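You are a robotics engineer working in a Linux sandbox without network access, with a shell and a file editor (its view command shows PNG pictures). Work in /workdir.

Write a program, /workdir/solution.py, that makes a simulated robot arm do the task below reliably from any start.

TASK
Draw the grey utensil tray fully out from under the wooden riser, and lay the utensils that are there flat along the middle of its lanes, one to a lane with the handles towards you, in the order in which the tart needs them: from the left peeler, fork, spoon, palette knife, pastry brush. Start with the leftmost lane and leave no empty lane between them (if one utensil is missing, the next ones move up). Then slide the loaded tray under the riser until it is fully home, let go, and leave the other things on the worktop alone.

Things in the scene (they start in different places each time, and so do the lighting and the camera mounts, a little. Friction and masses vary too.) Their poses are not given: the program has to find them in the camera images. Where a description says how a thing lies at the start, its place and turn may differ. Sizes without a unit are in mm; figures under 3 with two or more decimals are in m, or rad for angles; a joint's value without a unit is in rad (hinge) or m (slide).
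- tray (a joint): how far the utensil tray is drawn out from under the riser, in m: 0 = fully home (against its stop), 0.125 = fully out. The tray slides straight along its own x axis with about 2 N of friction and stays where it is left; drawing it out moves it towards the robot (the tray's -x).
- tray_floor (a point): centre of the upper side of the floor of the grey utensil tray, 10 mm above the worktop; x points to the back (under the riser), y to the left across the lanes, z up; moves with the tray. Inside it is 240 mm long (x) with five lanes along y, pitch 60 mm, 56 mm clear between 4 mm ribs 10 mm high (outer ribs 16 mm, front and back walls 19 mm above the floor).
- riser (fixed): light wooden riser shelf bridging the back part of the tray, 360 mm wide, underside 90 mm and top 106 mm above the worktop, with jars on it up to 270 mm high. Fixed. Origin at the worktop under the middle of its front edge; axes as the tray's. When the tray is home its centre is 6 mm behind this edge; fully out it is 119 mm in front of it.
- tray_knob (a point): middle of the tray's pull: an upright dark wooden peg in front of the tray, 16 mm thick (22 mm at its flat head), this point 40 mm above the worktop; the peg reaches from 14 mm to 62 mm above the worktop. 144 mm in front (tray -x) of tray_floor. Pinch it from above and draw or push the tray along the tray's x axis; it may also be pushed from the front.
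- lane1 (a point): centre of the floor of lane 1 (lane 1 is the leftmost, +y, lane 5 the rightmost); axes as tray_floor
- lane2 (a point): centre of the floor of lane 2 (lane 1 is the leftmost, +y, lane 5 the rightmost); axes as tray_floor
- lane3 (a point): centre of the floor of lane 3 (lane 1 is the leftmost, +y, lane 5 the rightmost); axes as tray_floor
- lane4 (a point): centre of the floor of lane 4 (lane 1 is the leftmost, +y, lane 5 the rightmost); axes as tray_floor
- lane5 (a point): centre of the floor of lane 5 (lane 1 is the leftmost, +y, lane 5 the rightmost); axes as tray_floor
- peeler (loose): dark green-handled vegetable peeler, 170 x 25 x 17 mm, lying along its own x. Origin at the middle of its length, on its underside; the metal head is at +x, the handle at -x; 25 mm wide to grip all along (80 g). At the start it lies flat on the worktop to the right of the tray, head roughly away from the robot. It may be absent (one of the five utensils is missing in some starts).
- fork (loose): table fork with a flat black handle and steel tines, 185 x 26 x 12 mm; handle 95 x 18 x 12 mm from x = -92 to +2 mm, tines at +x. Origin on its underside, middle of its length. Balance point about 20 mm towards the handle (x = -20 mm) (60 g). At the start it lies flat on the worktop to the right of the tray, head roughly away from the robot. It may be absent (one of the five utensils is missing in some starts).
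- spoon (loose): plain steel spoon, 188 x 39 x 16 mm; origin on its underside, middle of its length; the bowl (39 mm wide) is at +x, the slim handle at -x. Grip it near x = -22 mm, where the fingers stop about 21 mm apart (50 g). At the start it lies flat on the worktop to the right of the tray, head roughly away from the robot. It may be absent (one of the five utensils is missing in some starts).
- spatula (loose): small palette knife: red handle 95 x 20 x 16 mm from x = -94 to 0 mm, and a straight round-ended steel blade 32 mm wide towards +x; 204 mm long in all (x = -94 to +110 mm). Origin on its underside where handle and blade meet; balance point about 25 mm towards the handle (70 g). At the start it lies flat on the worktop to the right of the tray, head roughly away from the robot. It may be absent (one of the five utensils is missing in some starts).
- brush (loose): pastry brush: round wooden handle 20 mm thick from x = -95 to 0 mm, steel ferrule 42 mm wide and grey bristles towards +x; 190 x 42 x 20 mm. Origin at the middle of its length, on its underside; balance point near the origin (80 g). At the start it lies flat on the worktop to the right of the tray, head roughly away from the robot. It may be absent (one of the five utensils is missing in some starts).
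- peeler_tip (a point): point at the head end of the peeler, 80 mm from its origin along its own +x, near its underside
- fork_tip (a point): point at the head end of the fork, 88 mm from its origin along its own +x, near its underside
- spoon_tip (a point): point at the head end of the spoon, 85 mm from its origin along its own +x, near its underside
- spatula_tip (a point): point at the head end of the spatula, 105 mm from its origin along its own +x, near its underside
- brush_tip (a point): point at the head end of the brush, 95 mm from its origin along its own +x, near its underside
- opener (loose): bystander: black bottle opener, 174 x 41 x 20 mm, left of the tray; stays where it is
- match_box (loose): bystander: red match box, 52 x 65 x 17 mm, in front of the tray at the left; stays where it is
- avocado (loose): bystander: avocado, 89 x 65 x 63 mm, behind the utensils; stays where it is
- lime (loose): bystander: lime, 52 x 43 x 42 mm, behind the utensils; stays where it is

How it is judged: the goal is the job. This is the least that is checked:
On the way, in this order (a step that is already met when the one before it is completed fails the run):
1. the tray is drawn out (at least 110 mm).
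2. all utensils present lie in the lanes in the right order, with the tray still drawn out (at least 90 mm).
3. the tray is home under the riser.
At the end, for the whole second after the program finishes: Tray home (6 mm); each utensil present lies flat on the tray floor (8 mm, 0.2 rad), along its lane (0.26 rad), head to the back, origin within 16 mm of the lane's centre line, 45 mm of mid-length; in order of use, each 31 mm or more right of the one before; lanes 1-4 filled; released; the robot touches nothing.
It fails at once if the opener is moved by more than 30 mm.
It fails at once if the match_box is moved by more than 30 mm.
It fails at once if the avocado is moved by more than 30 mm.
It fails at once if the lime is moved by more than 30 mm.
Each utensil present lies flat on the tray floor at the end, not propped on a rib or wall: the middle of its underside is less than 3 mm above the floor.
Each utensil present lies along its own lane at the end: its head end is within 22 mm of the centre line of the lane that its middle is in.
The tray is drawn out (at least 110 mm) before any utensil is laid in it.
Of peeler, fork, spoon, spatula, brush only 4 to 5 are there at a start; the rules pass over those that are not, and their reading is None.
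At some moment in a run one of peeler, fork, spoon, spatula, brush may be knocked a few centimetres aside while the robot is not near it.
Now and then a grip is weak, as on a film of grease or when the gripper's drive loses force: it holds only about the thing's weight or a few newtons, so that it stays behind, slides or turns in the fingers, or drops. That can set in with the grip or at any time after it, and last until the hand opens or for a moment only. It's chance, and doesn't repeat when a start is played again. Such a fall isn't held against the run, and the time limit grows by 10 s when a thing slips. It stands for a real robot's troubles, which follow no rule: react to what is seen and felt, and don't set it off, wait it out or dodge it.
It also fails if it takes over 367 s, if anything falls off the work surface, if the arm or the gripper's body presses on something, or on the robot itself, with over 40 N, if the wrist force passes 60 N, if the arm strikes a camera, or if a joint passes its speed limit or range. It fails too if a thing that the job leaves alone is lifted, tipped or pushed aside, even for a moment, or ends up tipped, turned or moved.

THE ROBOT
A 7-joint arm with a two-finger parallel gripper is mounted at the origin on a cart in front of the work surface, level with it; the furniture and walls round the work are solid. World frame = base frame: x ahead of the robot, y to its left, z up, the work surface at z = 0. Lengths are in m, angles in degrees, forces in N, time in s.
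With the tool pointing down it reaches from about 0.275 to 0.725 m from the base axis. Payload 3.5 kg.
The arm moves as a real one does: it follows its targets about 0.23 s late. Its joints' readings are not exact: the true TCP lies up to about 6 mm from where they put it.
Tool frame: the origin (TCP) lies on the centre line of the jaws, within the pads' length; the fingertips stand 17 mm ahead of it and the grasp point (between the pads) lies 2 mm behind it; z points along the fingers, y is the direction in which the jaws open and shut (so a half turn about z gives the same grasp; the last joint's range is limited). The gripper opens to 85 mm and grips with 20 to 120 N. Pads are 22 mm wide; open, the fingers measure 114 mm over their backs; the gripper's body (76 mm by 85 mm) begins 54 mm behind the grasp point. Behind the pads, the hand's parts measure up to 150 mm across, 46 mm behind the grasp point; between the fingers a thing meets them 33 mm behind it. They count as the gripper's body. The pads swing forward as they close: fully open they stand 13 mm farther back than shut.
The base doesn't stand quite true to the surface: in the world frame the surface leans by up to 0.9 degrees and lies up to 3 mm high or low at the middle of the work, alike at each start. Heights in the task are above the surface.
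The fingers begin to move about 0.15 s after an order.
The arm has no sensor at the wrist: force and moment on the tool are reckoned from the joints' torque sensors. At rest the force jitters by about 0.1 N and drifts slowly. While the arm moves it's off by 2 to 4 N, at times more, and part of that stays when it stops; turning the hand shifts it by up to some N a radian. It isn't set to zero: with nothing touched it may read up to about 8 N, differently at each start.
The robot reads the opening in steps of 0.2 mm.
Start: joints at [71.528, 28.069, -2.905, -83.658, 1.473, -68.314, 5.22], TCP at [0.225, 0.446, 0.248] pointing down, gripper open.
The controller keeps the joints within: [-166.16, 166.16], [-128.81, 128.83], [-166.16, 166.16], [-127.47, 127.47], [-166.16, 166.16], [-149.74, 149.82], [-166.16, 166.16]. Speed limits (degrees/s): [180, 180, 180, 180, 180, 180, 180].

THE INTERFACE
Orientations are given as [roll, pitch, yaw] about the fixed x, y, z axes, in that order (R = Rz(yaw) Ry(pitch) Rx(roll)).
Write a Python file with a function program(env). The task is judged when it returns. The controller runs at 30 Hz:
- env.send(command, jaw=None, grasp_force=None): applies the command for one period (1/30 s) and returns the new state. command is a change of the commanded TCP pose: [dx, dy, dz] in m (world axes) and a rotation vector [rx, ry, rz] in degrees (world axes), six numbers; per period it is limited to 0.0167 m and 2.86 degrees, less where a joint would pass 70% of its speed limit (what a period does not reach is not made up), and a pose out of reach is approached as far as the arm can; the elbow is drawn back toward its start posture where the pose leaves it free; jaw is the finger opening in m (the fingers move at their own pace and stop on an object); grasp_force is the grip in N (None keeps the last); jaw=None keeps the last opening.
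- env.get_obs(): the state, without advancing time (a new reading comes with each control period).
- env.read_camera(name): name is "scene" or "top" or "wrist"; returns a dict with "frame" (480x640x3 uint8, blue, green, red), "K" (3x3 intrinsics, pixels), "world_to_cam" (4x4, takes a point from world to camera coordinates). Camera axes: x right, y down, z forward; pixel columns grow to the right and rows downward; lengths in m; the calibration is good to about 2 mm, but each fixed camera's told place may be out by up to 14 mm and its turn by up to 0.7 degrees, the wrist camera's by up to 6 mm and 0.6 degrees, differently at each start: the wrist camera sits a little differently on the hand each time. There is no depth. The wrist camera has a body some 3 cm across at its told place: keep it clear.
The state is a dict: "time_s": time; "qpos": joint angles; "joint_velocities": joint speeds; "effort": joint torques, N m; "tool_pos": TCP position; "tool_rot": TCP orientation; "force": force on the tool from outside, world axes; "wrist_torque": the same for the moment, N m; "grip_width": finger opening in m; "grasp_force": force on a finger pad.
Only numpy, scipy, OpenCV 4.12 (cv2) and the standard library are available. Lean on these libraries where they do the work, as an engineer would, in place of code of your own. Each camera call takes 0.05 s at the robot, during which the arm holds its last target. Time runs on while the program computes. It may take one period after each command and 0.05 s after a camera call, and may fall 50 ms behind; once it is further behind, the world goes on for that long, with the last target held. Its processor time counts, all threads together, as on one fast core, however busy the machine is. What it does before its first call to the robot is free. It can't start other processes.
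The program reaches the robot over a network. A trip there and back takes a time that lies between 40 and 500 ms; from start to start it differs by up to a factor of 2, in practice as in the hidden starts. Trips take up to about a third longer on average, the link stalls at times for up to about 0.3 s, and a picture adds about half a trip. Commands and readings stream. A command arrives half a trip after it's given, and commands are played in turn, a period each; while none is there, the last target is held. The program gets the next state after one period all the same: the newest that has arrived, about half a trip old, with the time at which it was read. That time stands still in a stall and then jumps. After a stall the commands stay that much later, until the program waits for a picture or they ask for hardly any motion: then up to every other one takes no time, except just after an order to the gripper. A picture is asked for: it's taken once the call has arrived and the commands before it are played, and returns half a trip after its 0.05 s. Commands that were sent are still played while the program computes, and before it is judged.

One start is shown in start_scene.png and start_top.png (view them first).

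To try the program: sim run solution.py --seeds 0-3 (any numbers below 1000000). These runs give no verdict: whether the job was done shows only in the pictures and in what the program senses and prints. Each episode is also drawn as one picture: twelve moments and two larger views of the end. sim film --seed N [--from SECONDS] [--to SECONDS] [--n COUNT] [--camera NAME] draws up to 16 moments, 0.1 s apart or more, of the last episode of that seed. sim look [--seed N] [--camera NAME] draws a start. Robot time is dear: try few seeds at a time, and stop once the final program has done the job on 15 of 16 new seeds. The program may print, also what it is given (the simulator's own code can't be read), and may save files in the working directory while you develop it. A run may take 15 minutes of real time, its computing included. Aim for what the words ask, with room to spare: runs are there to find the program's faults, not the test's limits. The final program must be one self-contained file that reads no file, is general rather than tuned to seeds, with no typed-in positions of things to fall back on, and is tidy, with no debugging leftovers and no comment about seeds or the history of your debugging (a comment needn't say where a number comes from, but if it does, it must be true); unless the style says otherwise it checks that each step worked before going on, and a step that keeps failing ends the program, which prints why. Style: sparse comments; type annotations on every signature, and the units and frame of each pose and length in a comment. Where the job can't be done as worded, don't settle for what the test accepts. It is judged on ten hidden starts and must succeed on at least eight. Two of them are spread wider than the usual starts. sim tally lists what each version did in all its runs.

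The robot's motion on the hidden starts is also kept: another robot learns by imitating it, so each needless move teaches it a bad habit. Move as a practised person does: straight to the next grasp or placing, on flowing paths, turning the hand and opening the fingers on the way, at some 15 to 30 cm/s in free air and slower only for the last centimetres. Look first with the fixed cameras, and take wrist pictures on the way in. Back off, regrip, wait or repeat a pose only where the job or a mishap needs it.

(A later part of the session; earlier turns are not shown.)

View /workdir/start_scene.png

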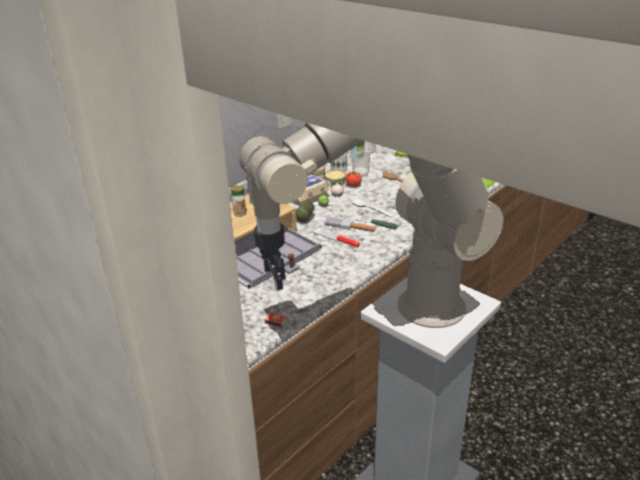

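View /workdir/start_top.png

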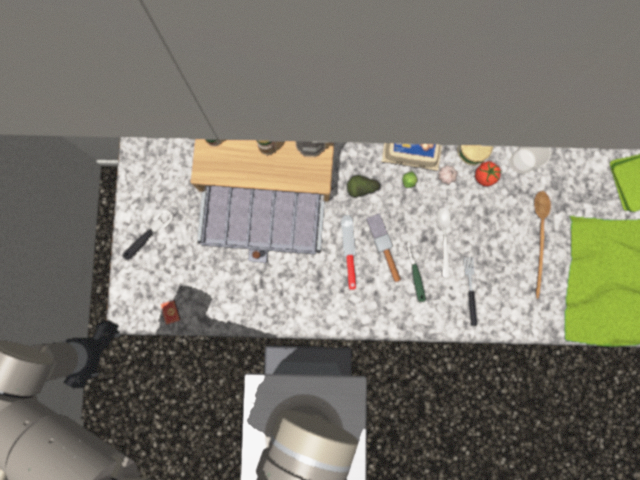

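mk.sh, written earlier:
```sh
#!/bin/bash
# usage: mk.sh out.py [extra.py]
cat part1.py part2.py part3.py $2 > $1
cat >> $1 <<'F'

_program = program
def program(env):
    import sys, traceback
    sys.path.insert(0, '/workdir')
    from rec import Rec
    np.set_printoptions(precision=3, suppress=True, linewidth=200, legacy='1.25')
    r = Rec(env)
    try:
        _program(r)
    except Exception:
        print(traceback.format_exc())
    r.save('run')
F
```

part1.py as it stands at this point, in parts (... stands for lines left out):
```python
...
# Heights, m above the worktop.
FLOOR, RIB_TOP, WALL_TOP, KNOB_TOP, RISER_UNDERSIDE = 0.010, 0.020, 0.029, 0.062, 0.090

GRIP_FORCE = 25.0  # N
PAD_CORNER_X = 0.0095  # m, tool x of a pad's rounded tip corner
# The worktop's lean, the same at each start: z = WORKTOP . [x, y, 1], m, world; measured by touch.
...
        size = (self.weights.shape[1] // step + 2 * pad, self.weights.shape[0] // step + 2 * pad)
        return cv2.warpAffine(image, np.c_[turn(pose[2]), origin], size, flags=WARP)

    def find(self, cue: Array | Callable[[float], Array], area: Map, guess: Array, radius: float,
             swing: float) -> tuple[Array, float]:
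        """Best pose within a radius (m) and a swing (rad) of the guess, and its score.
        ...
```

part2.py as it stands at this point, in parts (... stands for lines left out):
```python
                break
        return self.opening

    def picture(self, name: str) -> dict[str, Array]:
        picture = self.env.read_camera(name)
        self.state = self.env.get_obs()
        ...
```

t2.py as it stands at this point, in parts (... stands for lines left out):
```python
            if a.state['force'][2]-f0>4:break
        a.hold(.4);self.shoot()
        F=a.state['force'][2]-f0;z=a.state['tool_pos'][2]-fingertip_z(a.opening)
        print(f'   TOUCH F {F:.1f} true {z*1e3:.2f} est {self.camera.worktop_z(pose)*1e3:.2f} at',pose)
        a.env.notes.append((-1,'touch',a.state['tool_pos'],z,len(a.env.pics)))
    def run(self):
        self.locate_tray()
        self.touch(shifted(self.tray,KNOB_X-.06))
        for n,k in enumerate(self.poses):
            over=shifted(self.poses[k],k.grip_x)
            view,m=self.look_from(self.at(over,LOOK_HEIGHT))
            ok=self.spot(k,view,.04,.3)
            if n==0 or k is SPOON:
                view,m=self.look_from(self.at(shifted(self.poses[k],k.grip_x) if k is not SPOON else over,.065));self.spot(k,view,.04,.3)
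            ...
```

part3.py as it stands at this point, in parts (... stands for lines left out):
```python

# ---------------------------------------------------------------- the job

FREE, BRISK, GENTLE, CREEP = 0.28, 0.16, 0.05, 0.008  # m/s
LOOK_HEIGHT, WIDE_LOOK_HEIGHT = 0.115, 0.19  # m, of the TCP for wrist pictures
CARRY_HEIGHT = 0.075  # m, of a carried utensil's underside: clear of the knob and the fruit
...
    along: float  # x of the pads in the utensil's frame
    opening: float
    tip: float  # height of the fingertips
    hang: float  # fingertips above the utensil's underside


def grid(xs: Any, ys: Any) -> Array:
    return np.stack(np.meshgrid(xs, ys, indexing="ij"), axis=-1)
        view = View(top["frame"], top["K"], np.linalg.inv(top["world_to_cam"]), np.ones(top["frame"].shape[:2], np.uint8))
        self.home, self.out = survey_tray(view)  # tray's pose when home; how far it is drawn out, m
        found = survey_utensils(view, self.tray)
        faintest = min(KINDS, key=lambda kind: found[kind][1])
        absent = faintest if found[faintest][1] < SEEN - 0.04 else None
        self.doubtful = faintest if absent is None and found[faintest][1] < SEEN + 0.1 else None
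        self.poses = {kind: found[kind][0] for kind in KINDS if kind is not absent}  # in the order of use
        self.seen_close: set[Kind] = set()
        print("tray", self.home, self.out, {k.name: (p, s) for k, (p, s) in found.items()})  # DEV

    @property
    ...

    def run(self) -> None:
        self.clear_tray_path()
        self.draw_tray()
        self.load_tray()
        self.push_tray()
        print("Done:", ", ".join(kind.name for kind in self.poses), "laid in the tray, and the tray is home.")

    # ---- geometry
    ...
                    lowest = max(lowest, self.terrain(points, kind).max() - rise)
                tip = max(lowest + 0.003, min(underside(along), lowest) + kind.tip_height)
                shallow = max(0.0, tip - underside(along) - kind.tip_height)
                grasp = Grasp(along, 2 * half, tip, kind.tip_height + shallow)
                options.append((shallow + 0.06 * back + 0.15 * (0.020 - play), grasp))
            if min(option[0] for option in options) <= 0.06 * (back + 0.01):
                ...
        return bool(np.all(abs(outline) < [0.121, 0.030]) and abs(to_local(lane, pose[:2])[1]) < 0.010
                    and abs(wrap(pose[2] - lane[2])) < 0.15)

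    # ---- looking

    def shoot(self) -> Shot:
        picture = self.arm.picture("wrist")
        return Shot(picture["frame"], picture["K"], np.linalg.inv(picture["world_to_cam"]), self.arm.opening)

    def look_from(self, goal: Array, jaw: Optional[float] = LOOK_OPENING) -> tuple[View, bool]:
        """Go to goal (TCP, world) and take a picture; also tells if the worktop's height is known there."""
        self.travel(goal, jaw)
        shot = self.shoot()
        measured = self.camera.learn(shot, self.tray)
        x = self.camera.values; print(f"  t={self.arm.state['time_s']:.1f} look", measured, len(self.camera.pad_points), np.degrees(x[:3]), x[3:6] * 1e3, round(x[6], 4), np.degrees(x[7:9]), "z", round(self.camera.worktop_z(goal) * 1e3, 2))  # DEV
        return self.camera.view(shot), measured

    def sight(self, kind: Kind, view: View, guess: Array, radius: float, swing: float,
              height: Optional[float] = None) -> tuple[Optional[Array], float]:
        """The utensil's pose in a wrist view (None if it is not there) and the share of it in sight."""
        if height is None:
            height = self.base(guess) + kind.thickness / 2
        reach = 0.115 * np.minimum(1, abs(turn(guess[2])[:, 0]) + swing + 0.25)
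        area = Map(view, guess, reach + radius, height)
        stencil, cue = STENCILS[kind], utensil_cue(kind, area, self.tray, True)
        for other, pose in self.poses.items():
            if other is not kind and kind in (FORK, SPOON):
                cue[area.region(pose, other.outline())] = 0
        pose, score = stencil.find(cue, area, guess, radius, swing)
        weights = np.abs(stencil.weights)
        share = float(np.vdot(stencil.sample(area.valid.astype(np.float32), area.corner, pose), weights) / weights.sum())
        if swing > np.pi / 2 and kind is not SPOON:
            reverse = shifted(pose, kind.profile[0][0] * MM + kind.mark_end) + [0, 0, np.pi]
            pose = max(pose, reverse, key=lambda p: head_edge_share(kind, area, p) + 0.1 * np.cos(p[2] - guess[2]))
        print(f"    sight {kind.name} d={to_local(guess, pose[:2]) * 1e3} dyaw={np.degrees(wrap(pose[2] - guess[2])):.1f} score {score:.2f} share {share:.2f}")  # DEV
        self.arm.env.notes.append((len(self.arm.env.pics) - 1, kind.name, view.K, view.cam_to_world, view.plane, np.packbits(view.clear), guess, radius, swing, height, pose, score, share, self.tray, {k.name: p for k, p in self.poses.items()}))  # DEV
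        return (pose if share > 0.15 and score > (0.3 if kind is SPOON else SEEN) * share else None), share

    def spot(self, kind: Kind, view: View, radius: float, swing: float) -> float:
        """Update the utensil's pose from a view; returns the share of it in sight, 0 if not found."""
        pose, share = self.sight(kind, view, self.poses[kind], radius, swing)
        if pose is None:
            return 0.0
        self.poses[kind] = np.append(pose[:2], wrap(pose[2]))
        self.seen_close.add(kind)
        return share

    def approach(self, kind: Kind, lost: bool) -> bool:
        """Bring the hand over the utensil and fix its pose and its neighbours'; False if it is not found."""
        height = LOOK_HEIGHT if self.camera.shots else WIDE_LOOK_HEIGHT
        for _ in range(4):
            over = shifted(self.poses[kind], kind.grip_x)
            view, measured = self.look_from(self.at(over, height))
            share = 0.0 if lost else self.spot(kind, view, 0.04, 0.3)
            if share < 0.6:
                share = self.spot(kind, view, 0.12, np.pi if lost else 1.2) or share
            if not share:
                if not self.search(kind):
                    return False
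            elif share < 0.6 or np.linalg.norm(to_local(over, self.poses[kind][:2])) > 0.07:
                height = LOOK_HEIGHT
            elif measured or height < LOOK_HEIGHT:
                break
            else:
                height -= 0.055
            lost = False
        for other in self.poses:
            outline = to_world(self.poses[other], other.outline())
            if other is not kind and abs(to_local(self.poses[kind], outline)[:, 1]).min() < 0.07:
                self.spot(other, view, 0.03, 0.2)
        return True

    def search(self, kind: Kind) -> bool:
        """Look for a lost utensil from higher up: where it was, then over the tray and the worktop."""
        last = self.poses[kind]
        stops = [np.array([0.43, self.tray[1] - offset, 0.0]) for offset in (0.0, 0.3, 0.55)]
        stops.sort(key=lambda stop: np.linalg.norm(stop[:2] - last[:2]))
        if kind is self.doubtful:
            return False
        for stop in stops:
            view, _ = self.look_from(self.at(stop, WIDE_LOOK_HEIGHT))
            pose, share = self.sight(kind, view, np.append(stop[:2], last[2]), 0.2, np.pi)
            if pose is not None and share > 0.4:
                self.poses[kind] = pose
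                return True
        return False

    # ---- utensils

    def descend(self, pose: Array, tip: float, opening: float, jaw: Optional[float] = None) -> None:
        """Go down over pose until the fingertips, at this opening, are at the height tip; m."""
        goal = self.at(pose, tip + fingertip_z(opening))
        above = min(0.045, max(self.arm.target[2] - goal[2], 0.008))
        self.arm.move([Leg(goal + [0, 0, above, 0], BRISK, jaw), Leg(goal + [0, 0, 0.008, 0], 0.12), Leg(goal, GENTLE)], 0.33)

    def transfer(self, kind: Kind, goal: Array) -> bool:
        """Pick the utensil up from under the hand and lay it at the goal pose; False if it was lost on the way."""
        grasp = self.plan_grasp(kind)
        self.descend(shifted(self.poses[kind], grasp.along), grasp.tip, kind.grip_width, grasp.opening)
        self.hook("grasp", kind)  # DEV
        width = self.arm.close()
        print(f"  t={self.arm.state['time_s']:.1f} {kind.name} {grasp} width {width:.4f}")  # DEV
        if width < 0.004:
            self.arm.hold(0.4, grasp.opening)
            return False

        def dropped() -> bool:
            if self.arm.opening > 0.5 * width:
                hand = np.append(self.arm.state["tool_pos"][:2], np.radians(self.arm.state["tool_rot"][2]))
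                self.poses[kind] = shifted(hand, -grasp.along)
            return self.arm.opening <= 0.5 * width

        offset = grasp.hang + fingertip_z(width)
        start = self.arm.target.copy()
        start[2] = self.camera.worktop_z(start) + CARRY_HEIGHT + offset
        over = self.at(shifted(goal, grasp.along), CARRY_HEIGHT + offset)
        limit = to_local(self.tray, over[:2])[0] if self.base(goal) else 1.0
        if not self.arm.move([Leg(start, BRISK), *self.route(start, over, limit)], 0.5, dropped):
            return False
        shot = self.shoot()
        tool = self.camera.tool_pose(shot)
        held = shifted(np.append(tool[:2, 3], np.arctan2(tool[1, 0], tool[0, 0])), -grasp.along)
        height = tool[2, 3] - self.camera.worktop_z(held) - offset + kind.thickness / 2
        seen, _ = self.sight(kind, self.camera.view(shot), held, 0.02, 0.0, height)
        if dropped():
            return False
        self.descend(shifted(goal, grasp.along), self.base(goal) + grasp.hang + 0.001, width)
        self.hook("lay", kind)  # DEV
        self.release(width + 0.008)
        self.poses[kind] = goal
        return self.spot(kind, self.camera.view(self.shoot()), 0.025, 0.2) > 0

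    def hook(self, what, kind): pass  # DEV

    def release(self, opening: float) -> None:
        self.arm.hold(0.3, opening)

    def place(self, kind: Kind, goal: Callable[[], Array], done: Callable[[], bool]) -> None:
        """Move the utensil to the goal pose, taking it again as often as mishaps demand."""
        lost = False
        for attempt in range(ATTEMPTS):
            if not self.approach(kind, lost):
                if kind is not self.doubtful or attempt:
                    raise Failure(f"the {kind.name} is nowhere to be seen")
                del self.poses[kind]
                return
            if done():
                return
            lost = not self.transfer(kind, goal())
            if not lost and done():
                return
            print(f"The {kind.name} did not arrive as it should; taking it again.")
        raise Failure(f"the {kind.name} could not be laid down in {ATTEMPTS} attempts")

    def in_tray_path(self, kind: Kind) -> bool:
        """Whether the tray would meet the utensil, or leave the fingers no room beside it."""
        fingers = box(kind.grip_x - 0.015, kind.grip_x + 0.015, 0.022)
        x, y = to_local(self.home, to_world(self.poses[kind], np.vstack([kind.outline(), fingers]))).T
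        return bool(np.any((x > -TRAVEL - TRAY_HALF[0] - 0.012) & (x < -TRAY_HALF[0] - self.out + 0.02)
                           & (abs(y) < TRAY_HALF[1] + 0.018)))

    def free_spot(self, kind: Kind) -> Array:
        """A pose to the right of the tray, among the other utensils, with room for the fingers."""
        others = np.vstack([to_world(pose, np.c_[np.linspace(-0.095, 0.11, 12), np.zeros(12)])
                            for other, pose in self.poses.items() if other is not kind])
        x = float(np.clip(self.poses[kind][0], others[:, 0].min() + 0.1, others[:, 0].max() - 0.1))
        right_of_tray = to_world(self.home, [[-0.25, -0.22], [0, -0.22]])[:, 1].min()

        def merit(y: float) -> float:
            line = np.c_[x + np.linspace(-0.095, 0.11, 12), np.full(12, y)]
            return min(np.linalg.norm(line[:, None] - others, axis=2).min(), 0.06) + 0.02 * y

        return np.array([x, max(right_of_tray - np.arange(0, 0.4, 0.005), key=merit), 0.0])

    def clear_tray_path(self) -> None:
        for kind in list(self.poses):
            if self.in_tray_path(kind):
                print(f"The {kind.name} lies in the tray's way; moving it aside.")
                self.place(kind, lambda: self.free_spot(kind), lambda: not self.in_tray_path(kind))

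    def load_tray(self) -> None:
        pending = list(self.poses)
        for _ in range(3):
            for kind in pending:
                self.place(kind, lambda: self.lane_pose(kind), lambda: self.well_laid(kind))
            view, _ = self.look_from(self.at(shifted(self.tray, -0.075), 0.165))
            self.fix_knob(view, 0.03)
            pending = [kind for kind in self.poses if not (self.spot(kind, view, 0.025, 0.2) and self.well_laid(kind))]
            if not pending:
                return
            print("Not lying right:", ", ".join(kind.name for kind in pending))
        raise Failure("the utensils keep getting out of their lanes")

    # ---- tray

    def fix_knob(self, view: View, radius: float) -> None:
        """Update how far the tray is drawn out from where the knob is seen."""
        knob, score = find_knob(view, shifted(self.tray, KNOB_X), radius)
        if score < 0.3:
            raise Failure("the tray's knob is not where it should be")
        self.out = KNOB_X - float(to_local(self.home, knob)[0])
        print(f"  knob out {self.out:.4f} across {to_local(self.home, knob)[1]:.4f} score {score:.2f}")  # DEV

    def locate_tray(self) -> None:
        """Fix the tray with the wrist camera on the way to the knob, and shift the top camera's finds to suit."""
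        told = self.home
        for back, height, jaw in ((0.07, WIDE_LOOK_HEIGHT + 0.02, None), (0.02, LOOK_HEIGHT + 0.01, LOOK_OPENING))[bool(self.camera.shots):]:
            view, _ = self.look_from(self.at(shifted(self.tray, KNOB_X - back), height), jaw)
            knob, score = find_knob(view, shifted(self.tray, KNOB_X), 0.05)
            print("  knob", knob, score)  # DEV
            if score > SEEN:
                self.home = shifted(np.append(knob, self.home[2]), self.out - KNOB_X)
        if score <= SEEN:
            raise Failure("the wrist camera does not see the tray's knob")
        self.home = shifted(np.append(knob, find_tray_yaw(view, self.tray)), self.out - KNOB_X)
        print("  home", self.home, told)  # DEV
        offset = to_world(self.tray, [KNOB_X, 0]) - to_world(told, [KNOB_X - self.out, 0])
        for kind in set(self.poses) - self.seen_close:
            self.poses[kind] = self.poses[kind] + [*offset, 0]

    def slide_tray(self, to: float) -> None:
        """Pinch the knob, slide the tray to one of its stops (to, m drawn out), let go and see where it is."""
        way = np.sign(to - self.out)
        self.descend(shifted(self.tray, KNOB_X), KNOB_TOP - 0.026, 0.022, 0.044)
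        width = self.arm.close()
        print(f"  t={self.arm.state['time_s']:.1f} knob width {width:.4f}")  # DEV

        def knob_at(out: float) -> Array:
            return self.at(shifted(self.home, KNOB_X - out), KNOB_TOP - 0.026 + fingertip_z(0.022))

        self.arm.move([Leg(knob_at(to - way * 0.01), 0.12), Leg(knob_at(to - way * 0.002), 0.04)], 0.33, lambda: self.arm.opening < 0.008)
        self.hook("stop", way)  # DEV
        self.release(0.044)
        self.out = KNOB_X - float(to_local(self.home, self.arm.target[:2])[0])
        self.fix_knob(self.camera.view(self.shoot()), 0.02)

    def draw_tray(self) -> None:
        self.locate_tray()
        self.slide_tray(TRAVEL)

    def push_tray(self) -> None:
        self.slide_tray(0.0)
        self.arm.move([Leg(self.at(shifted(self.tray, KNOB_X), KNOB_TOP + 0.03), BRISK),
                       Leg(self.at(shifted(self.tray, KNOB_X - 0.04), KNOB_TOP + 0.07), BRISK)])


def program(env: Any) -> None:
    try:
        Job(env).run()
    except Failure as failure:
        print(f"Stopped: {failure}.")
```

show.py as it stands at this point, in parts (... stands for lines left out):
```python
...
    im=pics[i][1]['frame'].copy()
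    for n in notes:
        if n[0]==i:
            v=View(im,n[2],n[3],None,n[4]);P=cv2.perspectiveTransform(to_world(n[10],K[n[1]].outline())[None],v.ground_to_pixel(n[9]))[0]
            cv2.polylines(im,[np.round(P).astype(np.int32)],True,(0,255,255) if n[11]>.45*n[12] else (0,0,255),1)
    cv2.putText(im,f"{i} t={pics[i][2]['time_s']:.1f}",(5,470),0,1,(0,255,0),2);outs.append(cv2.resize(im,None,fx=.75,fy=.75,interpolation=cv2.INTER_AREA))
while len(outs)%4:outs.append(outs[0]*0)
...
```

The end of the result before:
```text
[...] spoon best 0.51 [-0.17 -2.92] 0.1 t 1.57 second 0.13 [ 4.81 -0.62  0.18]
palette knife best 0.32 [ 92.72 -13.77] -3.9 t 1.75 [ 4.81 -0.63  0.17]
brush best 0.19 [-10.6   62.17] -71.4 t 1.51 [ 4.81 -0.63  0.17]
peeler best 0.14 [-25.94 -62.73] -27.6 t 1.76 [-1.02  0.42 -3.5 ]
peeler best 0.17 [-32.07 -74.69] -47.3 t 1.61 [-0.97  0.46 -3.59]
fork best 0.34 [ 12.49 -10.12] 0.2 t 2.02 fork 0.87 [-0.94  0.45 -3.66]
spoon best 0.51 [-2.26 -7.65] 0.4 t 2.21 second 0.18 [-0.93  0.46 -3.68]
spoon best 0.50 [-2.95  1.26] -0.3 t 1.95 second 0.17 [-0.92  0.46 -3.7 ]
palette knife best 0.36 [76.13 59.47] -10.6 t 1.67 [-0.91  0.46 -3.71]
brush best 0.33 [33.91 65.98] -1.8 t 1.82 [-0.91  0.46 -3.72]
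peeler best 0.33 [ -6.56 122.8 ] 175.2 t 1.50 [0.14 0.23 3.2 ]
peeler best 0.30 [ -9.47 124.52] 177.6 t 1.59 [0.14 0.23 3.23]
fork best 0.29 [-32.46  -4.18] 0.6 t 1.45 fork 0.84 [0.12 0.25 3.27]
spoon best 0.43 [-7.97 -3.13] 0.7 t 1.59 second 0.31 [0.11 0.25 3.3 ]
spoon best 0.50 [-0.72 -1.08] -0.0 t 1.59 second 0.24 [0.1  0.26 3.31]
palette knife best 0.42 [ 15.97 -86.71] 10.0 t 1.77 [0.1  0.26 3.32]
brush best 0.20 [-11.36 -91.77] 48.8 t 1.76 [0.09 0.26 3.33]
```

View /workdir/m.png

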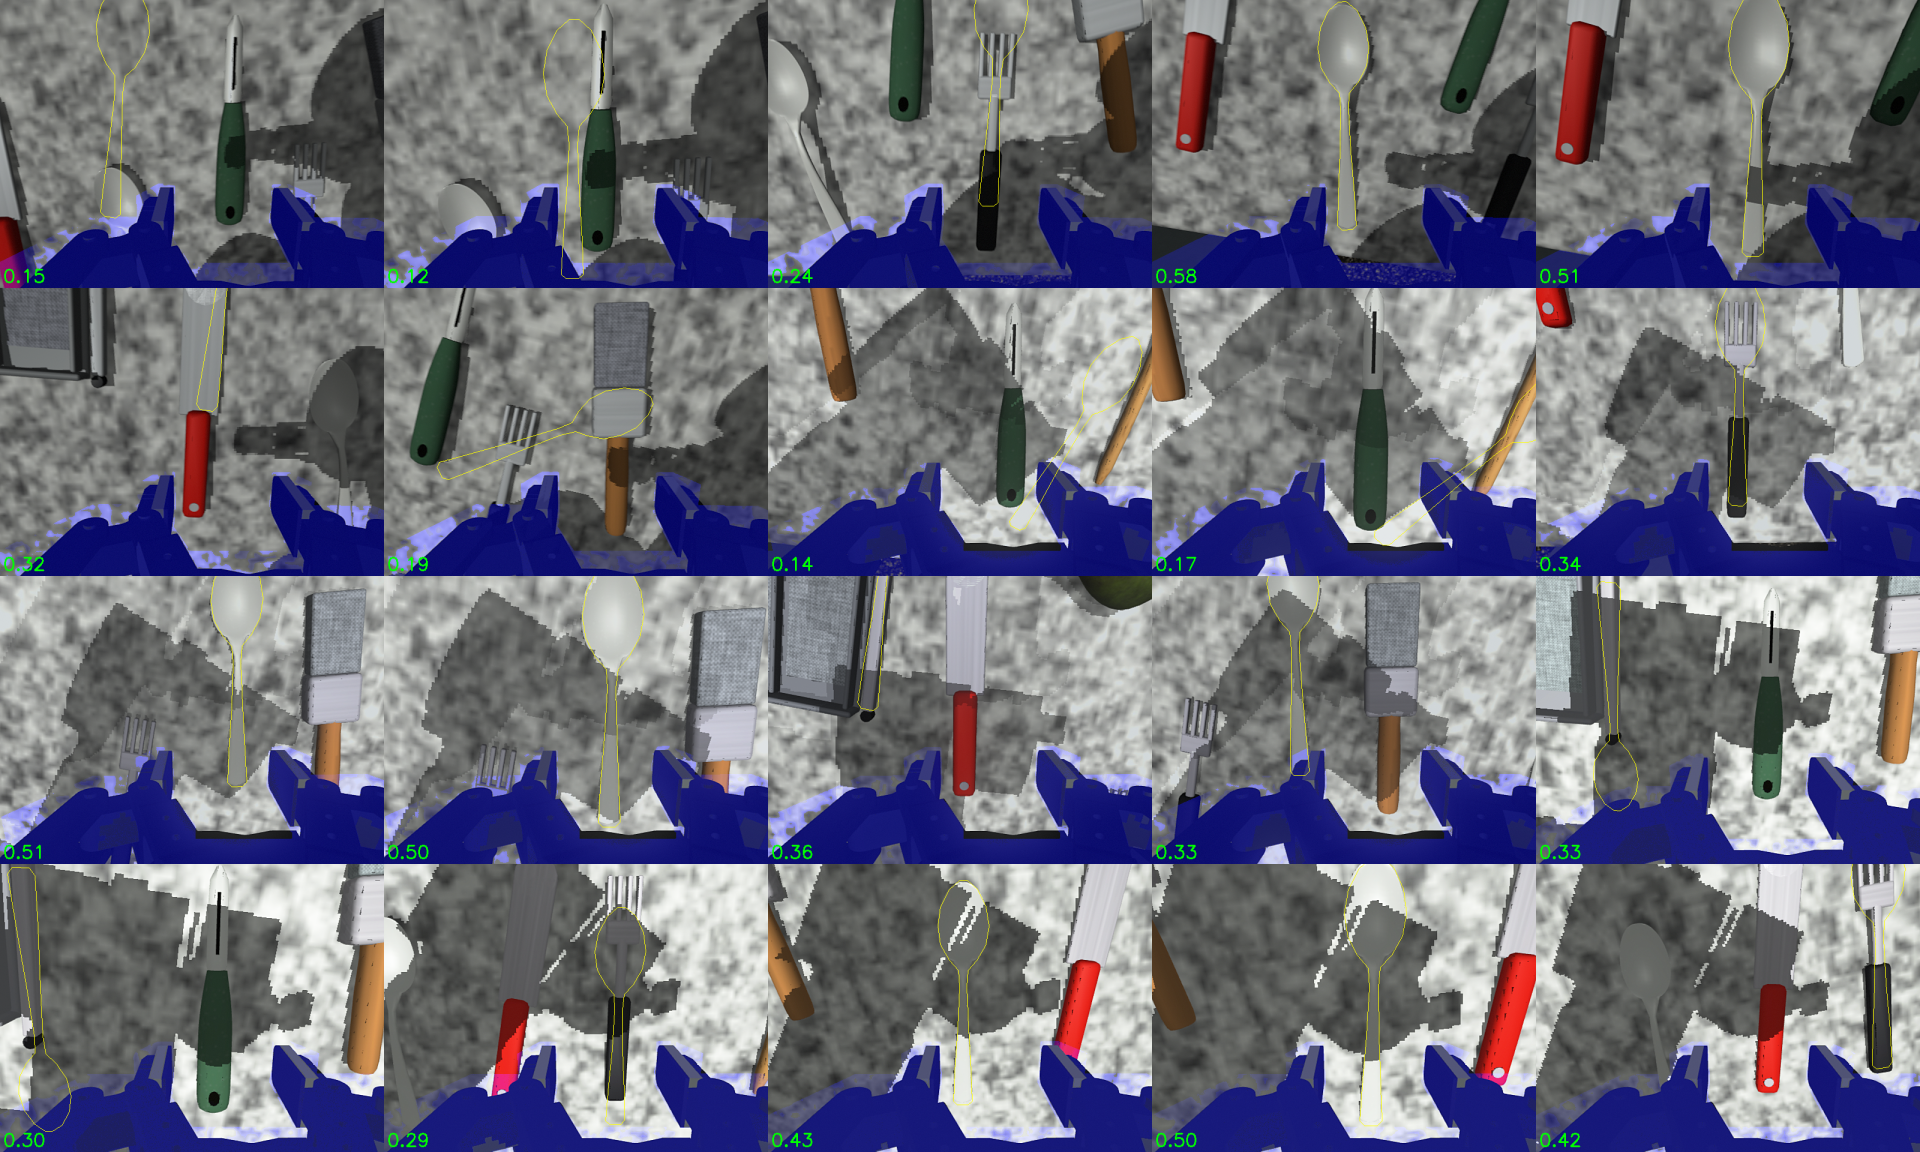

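```bash
cd /workdir; python3 - <<'E'
s=open('part1.py').read()
s=s.replace('GRIP_FORCE = 25.0','GRIP_FORCE = 22.0')
s=s.replace('''def wrap(''','''def worktop_z(xy: Array) -> float:
    """World z (m) of the worktop under a world point."""
    return float(WORKTOP @ [xy[0], xy[1], 1])


def wrap(''')
open('part1.py','w').write(s)
s=open('part2.py').read()
s=s.replace('''    def picture(self''','''    def press(self, direction: Array, distance: float, speed: float, rest: Array, limit: float) -> bool:
        """Creep along a world direction for up to a distance (m); True once the force opposes by limit (N).

        rest is the force (N, world) read with nothing touched.
        """
        for _ in range(round(distance / (speed * self.PERIOD))):
            if self.resistance(direction, rest) > limit:
                return True
            self.send(np.append(direction * speed * self.PERIOD, 0))
        return self.resistance(direction, rest) > limit

    def resistance(self, direction: Array, rest: Array) -> float:
        return float((rest - self.state["force"]) @ direction)

    def picture(self''')
open('part2.py','w').write(s)
s=open('part3.py').read()
s=s.replace('self.camera.worktop_z','worktop_z')
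s=s.replace('FREE, BRISK, GENTLE, CREEP = 0.28, 0.16, 0.05, 0.008  # m/s','FREE, BRISK, GENTLE, CREEP = 0.28, 0.16, 0.05, 0.0045  # m/s\nDOWN = np.array([0.0, 0.0, -1.0])')
s=s.replace('''        faintest = min(KINDS, key=lambda kind: found[kind][1])
        absent = faintest if found[faintest][1] < SEEN - 0.04 else None
        self.doubtful = faintest if absent is None and found[faintest][1] < SEEN + 0.1 else None
        self.poses = {kind: found[kind][0] for kind in KINDS if kind is not absent}  # in the order of use
''','''        self.poses = {kind: found[kind][0] for kind in KINDS}  # in the order of use
        self.doubtful = {kind for kind in KINDS if found[kind][1] < SEEN + 0.04}
        if len(self.doubtful) == 1 and min(score for _, score in found.values()) < SEEN - 0.01:
            del self.poses[self.doubtful.pop()]
''')
s=s.replace('''print("tray", self.home, self.out, {k.name: (p, s) for k, (p, s) in found.items()})''','''print("tray", self.home, round(self.out, 4), *[f"{k.name[:5]} {p} {s:.2f}" for k, (p, s) in found.items()])''')
a=s.index('    # ---- looking');b=s.index('    def in_tray_path')
s=s[:a]+'''    # ---- looking

    def look_from(self, goal: Array) -> View:
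        """Take the empty hand to goal (TCP, world) and take a wrist picture."""
        self.travel(goal, LOOK_OPENING)
        picture = self.arm.picture("wrist")
        if abs(self.arm.opening - LOOK_OPENING) < 0.0005 and len(self.camera.pad_points) < 8:
            self.camera.calibrate(picture, self.arm.opening)
        print(f"  t={self.arm.state['time_s']:.1f} look", len(self.camera.pad_points), (self.camera.mount - self.camera.told_mount)[:3, 3] * 1e3)  # DEV
        return self.camera.view(picture, self.arm.opening)

    def look(self) -> View:
        return self.camera.view(self.arm.picture("wrist"), self.arm.opening)

    def sight(self, kind: Kind, view: View, guess: Array, radius: float, swing: float,
              height: Optional[float] = None) -> tuple[Array, float]:
        """The utensil's pose in a wrist view, and the share of it in sight: 0 if it is not there."""
        if height is None:
            height = self.base(guess) + kind.thickness / 2
        reach = 0.115 * np.minimum(1, abs(turn(guess[2])[:, 0]) + swing + 0.25)
        area = Map(view, guess, reach + radius, height)
        if kind in (FORK, SPOON):
            for other, pose in self.poses.items():
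                if other is not kind and (kind is SPOON or other is PEELER):
                    area.valid &= ~area.region(pose, other.outline(), 1)
        if kind is SPOON:
            in_tray = area.region(self.tray, box(-0.122, 0.122, 0.148))
            area.valid &= in_tray | ~area.region(self.tray, box(-0.134, 1, 0.174))
            cue = near_spoon_cues(area, in_tray)
        else:
            cue = handle_cue(kind, area, True)
        stencil = STENCILS[kind]
        pose, score = stencil.find(cue, area, guess, radius, swing)
        share = stencil.share_in(area, pose)
        if swing > np.pi / 2 and kind is not SPOON:
            reverse = shifted(pose, kind.profile[0][0] * MM + kind.mark_end) + [0, 0, np.pi]
            pose = max(pose, reverse, key=lambda p: head_edge_share(kind, area, p) + 0.1 * np.cos(p[2] - guess[2]))
        print(f"    sight {kind.name} d={to_local(guess, pose[:2]) * 1e3} dyaw={np.degrees(wrap(pose[2] - guess[2])):.1f} score {score:.2f} share {share:.2f}")  # DEV
        self.arm.env.notes.append((len(self.arm.env.pics) - 1, kind.name, view.K, view.cam_to_world, None, np.packbits(view.clear), guess, radius, swing, height, pose, score, share, self.tray, {k.name: p for k, p in self.poses.items()}))  # DEV
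        return np.append(pose[:2], wrap(pose[2])), share if score > (0.32 if kind is SPOON else SEEN) * share else 0.0

    def spot(self, kind: Kind, view: View, radius: float, swing: float, least: float) -> float:
        """Update the utensil's pose if at least this share of it is seen; returns the share, else 0."""
        pose, share = self.sight(kind, view, self.poses[kind], radius, swing)
        if share < least:
            return 0.0
        self.poses[kind] = pose
        self.seen_close.add(kind)
        self.doubtful.discard(kind)
        return share

    def shift_unseen(self, offset: Array) -> None:
        """Apply an error of the top camera (m, world) to the utensils that only it has seen."""
        for kind in set(self.poses) - self.seen_close:
            self.poses[kind] = self.poses[kind] + [*offset, 0]

    def approach(self, kind: Kind, lost: bool) -> bool:
        """Bring the hand over the utensil and fix its pose and its neighbours'; False if it is not found."""
        for _ in range(3):
            guess, first_sight = self.poses[kind], kind not in self.seen_close
            view = self.look_from(self.at(shifted(guess, kind.grip_x), LOOK_HEIGHT))
            share = 0.0 if lost else self.spot(kind, view, 0.03, 0.2, 0.7)
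            share = share or self.spot(kind, view, 0.11, np.pi if lost else 1.2, 0.35)
            if share >= 0.7:
                break
            if not share and (self.doubtful == {kind} or not self.search(kind)):
                return False
        if not share:
            return False
        if first_sight and np.linalg.norm(self.poses[kind][:2] - guess[:2]) < 0.02:
            self.shift_unseen(self.poses[kind][:2] - guess[:2])
        grip = to_world(self.poses[kind], [kind.grip_x, 0])
        for other, pose in self.poses.items():
            outline = to_world(pose, other.outline()).astype(np.float32)
            if other is not kind and cv2.pointPolygonTest(outline, tuple(grip), True) > -0.065:
                self.spot(other, view, 0.04, 0.2, 0.5)
        return True

    def search(self, kind: Kind) -> bool:
        """Look for a lost utensil from higher up, over the tray and the worktop, nearest first."""
        last = self.poses[kind]
        stops = [np.array([self.tray[0] - 0.02, self.tray[1] - offset, 0.0]) for offset in (0.0, 0.28, 0.56)]
        for stop in sorted(stops, key=lambda stop: np.linalg.norm(stop[:2] - last[:2])):
            view = self.look_from(self.at(stop, WIDE_LOOK_HEIGHT))
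            pose, share = self.sight(kind, view, np.append(stop[:2], last[2]), 0.2, np.pi)
            if share > 0.4:
                self.poses[kind] = pose
                return True
        return False

    # ---- utensils

    def descend(self, goal: Array, jaw: Optional[float] = None) -> None:
        """Line up over goal (TCP, world) on the way down, and arrive gently."""
        above = np.clip(self.arm.target[2] - goal[2], 0.007, 0.045)
        self.arm.move([Leg(goal + [0, 0, above, 0], BRISK, jaw), Leg(goal + [0, 0, 0.007, 0], 0.13), Leg(goal, GENTLE)], 0.33)

    def feel_down(self, z: float) -> float:
        """Creep down to world z (m) where something may be in the way; returns how far short it stopped."""
        self.arm.hold(0.5)
        if self.arm.press(DOWN, self.arm.target[2] - z, CREEP, self.arm.state["force"], 5.0):
            self.arm.move([Leg(np.r_[self.arm.target[:2], self.arm.state["tool_pos"][2] + 0.002, self.arm.target[3]], GENTLE)], 0.1)
        return max(0.0, self.arm.target[2] - z)

    def transfer(self, kind: Kind, goal: Array) -> bool:
        """Pick the utensil up from under the hand and lay it at the goal pose; False if it was lost on the way."""
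        grasp = self.plan_grasp(kind)
        low, hang = self.at(shifted(self.poses[kind], grasp.along), grasp.tip + fingertip_z(kind.grip_width)), grasp.hang
        if grasp.cramped:
            self.descend(low + [0, 0, kind.thickness, 0], grasp.opening)
            hang += self.feel_down(low[2])
        else:
            self.descend(low, grasp.opening)
        width = self.arm.close()
        print(f"  t={self.arm.state['time_s']:.1f} {kind.name} {grasp} width {width:.4f} F {self.arm.state['force']}")  # DEV
        if width < 0.004:
            self.arm.hold(0.3, grasp.opening)
            return False

        def dropped() -> bool:
            """Whether the fingers have shut on nothing; until then the utensil's pose follows the hand."""
            if self.arm.opening > width - 0.003:
                hand = np.append(self.arm.state["tool_pos"][:2], np.radians(self.arm.state["tool_rot"][2]))
                self.poses[kind] = shifted(hand, -grasp.along)
            return self.arm.opening < 0.5 * width

        # The carry ends with the fingertips still above the handle's height, in case it falls on the way.
        hang = min(hang, kind.thickness - 0.002)
        tip, base, place = fingertip_z(width), self.base(goal), shifted(goal, grasp.along)
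        lifted = np.r_[self.arm.target[:2], worktop_z(self.arm.target) + CARRY_HEIGHT + hang + tip, self.arm.target[3]]
        over, poised = self.at(place, CARRY_HEIGHT + hang + tip), self.at(place, base + kind.thickness + 0.002 + tip)
        limit = to_local(self.tray, place[:2])[0] if base else 1.0
        legs = [Leg(lifted, BRISK), *self.route(lifted, over, limit), Leg(poised + [0, 0, 0.01, 0], 0.13), Leg(poised, 0.07)]
        if not self.arm.move(legs, 0.47, dropped):
            return False
        picture = self.arm.picture("wrist")
        if dropped():
            return False
        tool = self.camera.tool_pose(picture)
        held = shifted(np.append(tool[:2, 3], np.arctan2(tool[1, 0], tool[0, 0])), -grasp.along)
        height = tool[2, 3] - worktop_z(held) - tip - hang + kind.thickness / 2
        seen, share = self.sight(kind, self.camera.view(picture, self.arm.opening), held, 0.03, 0.0, height)
        slid = to_local(held, seen[:2])[0] if share > 0.15 else None
        laid = self.at(shifted(place, -slid if slid and abs(slid) > 0.006 else 0.0), base + hang + 0.0008 + tip)
        # Ordered to just under the handle's width, the fingers grip as before but cannot shut over a fallen one.
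        self.arm.hold(0.0, self.arm.opening - 0.001)
        if slid is None:
            self.feel_down(laid[2])
        else:
            self.arm.move([Leg(laid, GENTLE)], 0.27)
            self.arm.hold(0.1)
        self.arm.hold(0.23, self.arm.opening + 0.008)
        self.poses[kind] = goal
        return self.spot(kind, self.look(), 0.025, 0.15, 0.2) > 0

    def place(self, kind: Kind, goal: Callable[[], Array], done: Callable[[], bool]) -> None:
        """Move the utensil to the goal pose, taking it again as often as mishaps demand."""
        lost = False
        for _ in range(ATTEMPTS):
            if not self.approach(kind, lost):
                if kind not in self.doubtful or len(self.poses) < len(KINDS):
                    raise Failure(f"the {kind.name} is nowhere to be seen")
                del self.poses[kind]
                self.doubtful.clear()
                return
            if done():
                return
            lost = not self.transfer(kind, goal())
            if not lost and done():
                return
            print(f"The {kind.name} did not arrive as it should; looking for it again.")
        raise Failure(f"the {kind.name} could not be laid down in {ATTEMPTS} attempts")

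'''+s[b:]
s=s.replace('''    hang: float  # fingertips above the utensil's underside
''','''    hang: float  # fingertips above the utensil's underside
    cramped: bool  # ribs or neighbours are close enough to be met on the way down
''')
s=s.replace('''grasp = Grasp(along, 2 * half, tip, kind.tip_height + shallow)''','''grasp = Grasp(along, 2 * half, tip, kind.tip_height + shallow, lowest > 0 or play < 0.012)''')
a=s.index('    def load_tray');b=s.index('def program')
s=s[:a]+'''    def load_tray(self) -> None:
        pending = list(self.poses)
        for _ in range(3):
            for kind in pending:
                self.place(kind, lambda: self.lane_pose(kind), lambda: self.well_laid(kind))
            view = self.look_from(self.at(shifted(self.tray, -0.075), 0.16))
            self.track_knob(view, 0.03)
            pending = [kind for kind in self.poses if not (self.spot(kind, view, 0.02, 0.07, 0.3) and self.well_laid(kind))]
            if not pending:
                return
            print("Not lying right:", ", ".join(kind.name for kind in pending))
        raise Failure("the utensils keep getting out of their lanes")

    # ---- tray

    def over_knob(self) -> View:
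        return self.look_from(self.at(shifted(self.tray, KNOB_X - 0.015), LOOK_HEIGHT + 0.01))

    def track_knob(self, view: View, radius: float) -> Optional[Array]:
        """Update how far the tray is drawn out from the knob; returns its world [x, y] if it is seen."""
        knob, score = find_knob(view, shifted(self.tray, KNOB_X), radius)
        along, across = to_local(self.home, knob)
        print(f"  knob out {KNOB_X - along:.4f} across {across:.4f} score {score:.2f}")  # DEV
        if score < 0.4 or abs(across) > 0.008:
            return None
        self.out = KNOB_X - float(along)
        return knob

    def locate_tray(self) -> None:
        """Fix the tray with the wrist camera on the way to the knob."""
        view, told = self.over_knob(), shifted(self.tray, KNOB_X)
        knob, score = find_knob(view, told, 0.05)
        if score < SEEN:
            raise Failure("the wrist camera does not see the tray's knob")
        yaw = find_tray_yaw(view, shifted(np.append(knob, told[2]), -KNOB_X))
        self.home = shifted(np.append(knob, yaw), self.out - KNOB_X)
        self.shift_unseen(knob - told[:2])
        print("  knob", (knob - told[:2]) * 1e3, round(score, 2), np.degrees([yaw, told[2]]))  # DEV

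    def stroke(self, to: float) -> bool:
        """Pinch the knob, slide the tray to the stop at to (m drawn out) and let go; True if it got there."""
        way = np.sign(to - self.out)
        direction = -way * np.append(turn(self.home[2])[:, 0], 0)

        def pinching(out: float) -> Array:
            return self.at(shifted(self.home, KNOB_X - out), KNOB_TOP - 0.009)

        def slipped() -> bool:
            """Whether the knob has left the fingers; until then the tray follows the hand."""
            if self.arm.opening > 0.012:
                self.out = KNOB_X - float(to_local(self.home, self.arm.state["tool_pos"][:2])[0])
            return self.arm.opening <= 0.012

        self.descend(pinching(self.out), 0.044)
        self.arm.close()
        rest, felt = self.arm.state["force"], False
        legs = [Leg(pinching(to - way * 0.006), 0.13), Leg(pinching(to + way * 0.0025), 0.04)]
        held = not slipped() and self.arm.move(legs, 0.33, slipped)
        if held:
            for _ in range(18):
                if self.arm.resistance(direction, rest) < 8.0:
                    self.arm.hold(0.0)
            felt = self.arm.press(direction, 0.006, 0.007, rest, 7.0)
            held = not slipped()
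        print(f"  t={self.arm.state['time_s']:.1f} stroke held {held} felt {felt} w {self.arm.opening:.4f} F {self.arm.resistance(direction, rest):.1f} {self.arm.state['force'] - rest} out {self.out:.4f}")  # DEV
        self.arm.hold(0.3, 0.044)
        knob = self.track_knob(self.look(), 0.02) if held else None
        if knob is not None and abs(self.out - to) < (0.007 if felt else 0.002):
            if felt:
                self.home, self.out = shifted(np.append(knob, self.home[2]), to - KNOB_X), to
            return True
        return False

    def slide_tray(self, to: float) -> None:
        for _ in range(ATTEMPTS):
            if self.stroke(to):
                return
            print("The tray did not reach its stop; taking the knob again.")
            if self.track_knob(self.over_knob(), 0.07) is None:
                raise Failure("the tray's knob is not to be seen")
        raise Failure(f"the tray did not reach its stop in {ATTEMPTS} attempts")


'''+s[b:]
s=s.replace('''        self.draw_tray()
        self.load_tray()
        self.push_tray()
''','''        self.locate_tray()
        self.slide_tray(TRAVEL)
        self.load_tray()
        self.slide_tray(0.0)
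        self.arm.move([Leg(self.at(shifted(self.tray, KNOB_X), KNOB_TOP + 0.05), BRISK)])
''')
s=s.replace("way = np.sign(to - self.out)","way = 1 if to else -1")
open('part3.py','w').write(s)
s=open('part1.py').read()
s=s.replace('''    def find(self''','''    def share_in(self, area: Map, pose: Array) -> float:
        """The share of the stencil, laid at pose, that falls on the map's valid part."""
        weights = np.abs(np.atleast_3d(self.weights)).sum(2)
        return float(np.vdot(self.sample(area.valid.astype(np.float32), area.corner, pose), weights) / weights.sum())

    def find(self''')
open('part1.py','w').write(s)
E
sed -i 's/View(im,n\[2\],n\[3\],None,n\[4\])/View(im,n[2],n[3],None)/; s/n\[11\]>.45\*n\[12\]/n[11]>(.32 if n[1]=="spoon" else .5)*n[12]/' show.py; mkdir -p olddata; mv data/run_* olddata; ./mk.sh dev.py; time sim run dev.py --seeds 2-3
```

```text
seed 2: ran (63.06 s, 1.23 s of it while the program computed)
  peaks (forces smoothed over 0.04 s; joint_speed as a share of its limit): {'wrist_N': 35.94, 'joint_speed': 0.27}
  printed:
    file data/run_1799225413.501.pkl
    tray [ 0.632  0.139 -0.1  ] 0.0192 palet [ 0.444 -0.088 -0.069] 0.80 peele [ 0.504 -0.297 -0.098] 0.73 brush [ 0.488 -0.442  0.251] 0.77 fork [ 0.393 -0.357 -0.008] 0.79 spoon [ 0.389 -0.206  0.193] 0.76
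      t=3.6 look 2 [ 4.717 -0.535  0.389]
      knob [-5.297 -4.056] 0.72 [-5.922 -5.722]
      t=7.3 stroke held True felt True w 0.0206 F 7.1 [ 6.891 -2.775 -2.749] out 0.1260
      knob out 0.1262 across 0.0004 score 0.70
      t=10.5 look 4 [ 4.762 -0.591  0.296]
        sight peeler d=[-2.781 -3.234] dyaw=-0.0 score 0.85 share 1.00
        sight fork d=[51.995 20.268] dyaw=-10.9 score 0.16 share 0.42
      t=12.1 peeler Grasp(along=-0.02, opening=0.045, tip=0.005, hang=0.005, cramped=False) width 0.0244 F [-0.356 -3.391 -4.365]
        sight peeler d=[ 2.59  -0.129] dyaw=0.0 score 0.47 share 0.55
        sight peeler d=[2.351 0.376] dyaw=1.6 score 0.58 share 0.68
      t=20.4 look 6 [ 4.795 -0.608  0.218]
        sight fork d=[-0.905 -2.119] dyaw=-1.7 score 0.82 share 1.00
      t=22.0 fork Grasp(along=-0.02, opening=0.038, tip=0.003, hang=0.003, cramped=False) width 0.0173 F [-1.259 -3.837 -4.265]
        sight fork d=[42.035 -1.804] dyaw=0.0 score 0.26 share 0.77
        sight fork d=[18.719  0.853] dyaw=1.6 score 0.28 share 0.70
    The fork did not arrive as it should; looking for it again.
      t=30.3 look 6 [ 4.795 -0.608  0.218]
        sight fork d=[-0.792  0.054] dyaw=0.1 score 0.81 share 1.00
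        sight peeler d=[ 0.998 -0.579] dyaw=-2.9 score 0.63 share 0.72
      t=32.8 look 8 [ 4.795 -0.618  0.205]
        sight spoon d=[5.385 0.002] dyaw=-0.0 score 0.50 share 1.00
      t=34.3 spoon Grasp(along=-0.022, opening=0.041, tip=0.003, hang=0.003, cramped=False) width 0.0257 F [ 0.995 -2.126  3.616]
        sight spoon d=[-0.681  0.163] dyaw=0.0 score 0.52 share 0.67
        sight spoon d=[-0.575 -0.14 ] dyaw=0.5 score 0.54 share 0.68
      t=40.6 look 8 [ 4.795 -0.618  0.205]
        sight palette knife d=[-3.726  1.23 ] dyaw=-0.3 score 0.84 share 1.00
      t=42.2 palette knife Grasp(along=-0.025, opening=0.04, tip=0.004, hang=0.004, cramped=False) width 0.0193 F [-3.37  -1.464  6.272]
        sight palette knife d=[ 2.095 -0.348] dyaw=0.0 score 0.36 share 0.43
        sight palette knife d=[1.877 0.336] dyaw=1.2 score 0.48 share 0.56
      t=48.7 look 8 [ 4.795 -0.618  0.205]
        sight brush d=[-5.999  0.346] dyaw=-0.2 score 0.85 share 0.98
      t=50.2 brush Grasp(along=-0.017, opening=0.04, tip=0.004, hang=0.004, cramped=False) width 0.0181 F [-1.061 -1.775 -1.18 ]
        sight brush d=[-1.872  0.133] dyaw=0.0 score 0.28 share 0.32
        sight brush d=[-2.187  0.755] dyaw=2.0 score 0.36 share 0.43
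      t=56.4 look 8 [ 4.795 -0.618  0.205]
      knob out 0.1243 across -0.0002 score 0.70
        sight peeler d=[-2.619  0.232] dyaw=0.4 score 0.83 share 1.00
        sight fork d=[ 0.809 -0.013] dyaw=-0.1 score 0.63 share 1.00
        sight spoon d=[1.481 0.804] dyaw=-0.2 score 0.64 share 0.69
        sight palette knife d=[-2.317  0.469] dyaw=-1.2 score 0.83 share 1.00
        sight brush d=[3.41  0.443] dyaw=-2.1 score 0.88 share 1.00
      t=60.3 stroke held True felt True w 0.0206 F 8.1 [-7.766  3.868 18.859] out -0.0015
      knob out -0.0001 across -0.0003 score 0.71
    Done: peeler, fork, spoon, palette knife, brush laid in the tray, and the tray is home.
seed 3: ran (71.83 s, 0.91 s of it while the program computed)
  peaks (forces smoothed over 0.04 s; joint_speed as a share of its limit): {'wrist_N': 41.36, 'joint_speed': 0.26}
  printed:
    file data/run_1799225413.528.pkl
    tray [0.572 0.216 0.026] 0.0022 palet [ 0.46  -0.421 -0.212] 0.79 peele [ 0.474 -0.075  0.111] 0.70 brush [ 0.529 -0.172  0.157] 0.71 fork [ 0.459 -0.504 -0.031] 0.78 spoon [ 0.436 -0.322 -0.115] 0.88
      t=3.4 look 2 [0.149 0.236 3.213]
      knob [ 5.975 14.228] 0.81 [0.867 1.467]
      t=7.0 stroke held True felt True w 0.0206 F 7.3 [ 7.336 -4.453  0.683] out 0.1240
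      knob out 0.1241 across 0.0000 score 0.71
      t=9.9 look 4 [0.128 0.245 3.255]
        sight peeler d=[-3.654 -4.214] dyaw=-0.4 score 0.84 share 1.00
      t=11.5 peeler Grasp(along=-0.02, opening=0.045, tip=0.005, hang=0.005, cramped=False) width 0.0244 F [ 2.649 -1.588 -0.532]
        sight peeler d=[ 3.029 -0.411] dyaw=0.0 score 0.47 share 0.57
        sight peeler d=[3.692 0.243] dyaw=1.6 score 0.59 share 0.70
      t=20.3 look 6 [0.111 0.255 3.292]
        sight fork d=[-5.015 -0.549] dyaw=-0.6 score 0.83 share 1.00
      t=22.0 fork Grasp(along=-0.02, opening=0.038, tip=0.003, hang=0.003, cramped=False) width 0.0173 F [ 3.17  -1.019  8.057]
        sight fork d=[ 2.129 13.778] dyaw=0.0 score 0.12 share 0.30
        sight fork d=[2.447 0.239] dyaw=1.0 score 0.32 share 0.57
      t=33.2 look 8 [0.104 0.259 3.306]
        sight spoon d=[1.557 2.579] dyaw=0.4 score 0.52 share 0.96
      t=34.8 spoon Grasp(along=-0.022, opening=0.041, tip=0.003, hang=0.003, cramped=False) width 0.0256 F [ 3.035 -0.726  3.451]
        sight spoon d=[ 0.194 -0.437] dyaw=0.0 score 0.43 share 0.64
        sight spoon d=[ 1.008 -0.315] dyaw=0.2 score 0.37 share 0.64
      t=43.0 look 8 [0.104 0.259 3.306]
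        sight palette knife d=[ 0.725 -2.218] dyaw=-0.9 score 0.83 share 1.00
      t=44.7 palette knife Grasp(along=-0.025, opening=0.04, tip=0.004, hang=0.004, cramped=False) width 0.0193 F [ 2.476 -0.864  9.317]
    The palette knife did not arrive as it should; looking for it again.
      t=47.1 look 8 [0.104 0.259 3.306]
        sight palette knife d=[0.76  0.335] dyaw=0.1 score 0.83 share 1.00
      t=48.7 palette knife Grasp(along=-0.025, opening=0.04, tip=0.004, hang=0.004, cramped=False) width 0.0193 F [ 1.89  -0.154  1.763]
        sight palette knife d=[ 2.295 -0.379] dyaw=0.0 score 0.37 share 0.45
        sight palette knife d=[2.159 0.152] dyaw=1.7 score 0.48 share 0.60
      t=56.1 look 8 [0.104 0.259 3.306]
        sight brush d=[-11.014 -46.129] dyaw=1.8 score 0.17 share 0.58
        sight brush d=[-12.203  86.839] dyaw=1.6 score 0.49 share 0.55
      t=57.2 look 8 [0.104 0.259 3.306]
        sight brush d=[1.006 0.784] dyaw=1.0 score 0.88 share 0.99
      t=58.9 brush Grasp(along=-0.017, opening=0.04, tip=0.004, hang=0.004, cramped=False) width 0.0181 F [1.84  1.082 7.244]
        sight brush d=[-2.031  0.143] dyaw=0.0 score 0.28 share 0.34
        sight brush d=[-2.286  0.534] dyaw=2.0 score 0.37 share 0.45
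      t=64.3 look 8 [0.104 0.259 3.306]
      knob out 0.1240 across -0.0001 score 0.65
        sight peeler d=[-2.051  0.459] dyaw=-3.4 score 0.79 share 1.00
        sight fork d=[-1.009  0.541] dyaw=-1.2 score 0.78 share 1.00
        sight spoon d=[0.879 1.461] dyaw=0.1 score 0.48 share 0.66
        sight palette knife d=[-2.917  1.274] dyaw=-1.6 score 0.83 share 1.00
        sight brush d=[3.085 1.755] dyaw=-1.9 score 0.86 share 0.98
      t=68.7 stroke held True felt True w 0.0206 F 7.1 [-7.151  3.166 27.281] out -0.0015
      knob out -0.0004 across -0.0009 score 0.71
    Done: peeler, fork, spoon, palette knife, brush laid in the tray, and the tray is home.
seed 2 drawn, picture: /workdir/pics/film_11_2.png
seed 3 drawn, picture: /workdir/pics/film_11_3.png
2 run

real	2m7.966s
user	0m0.048s
sys	0m0.008s
```

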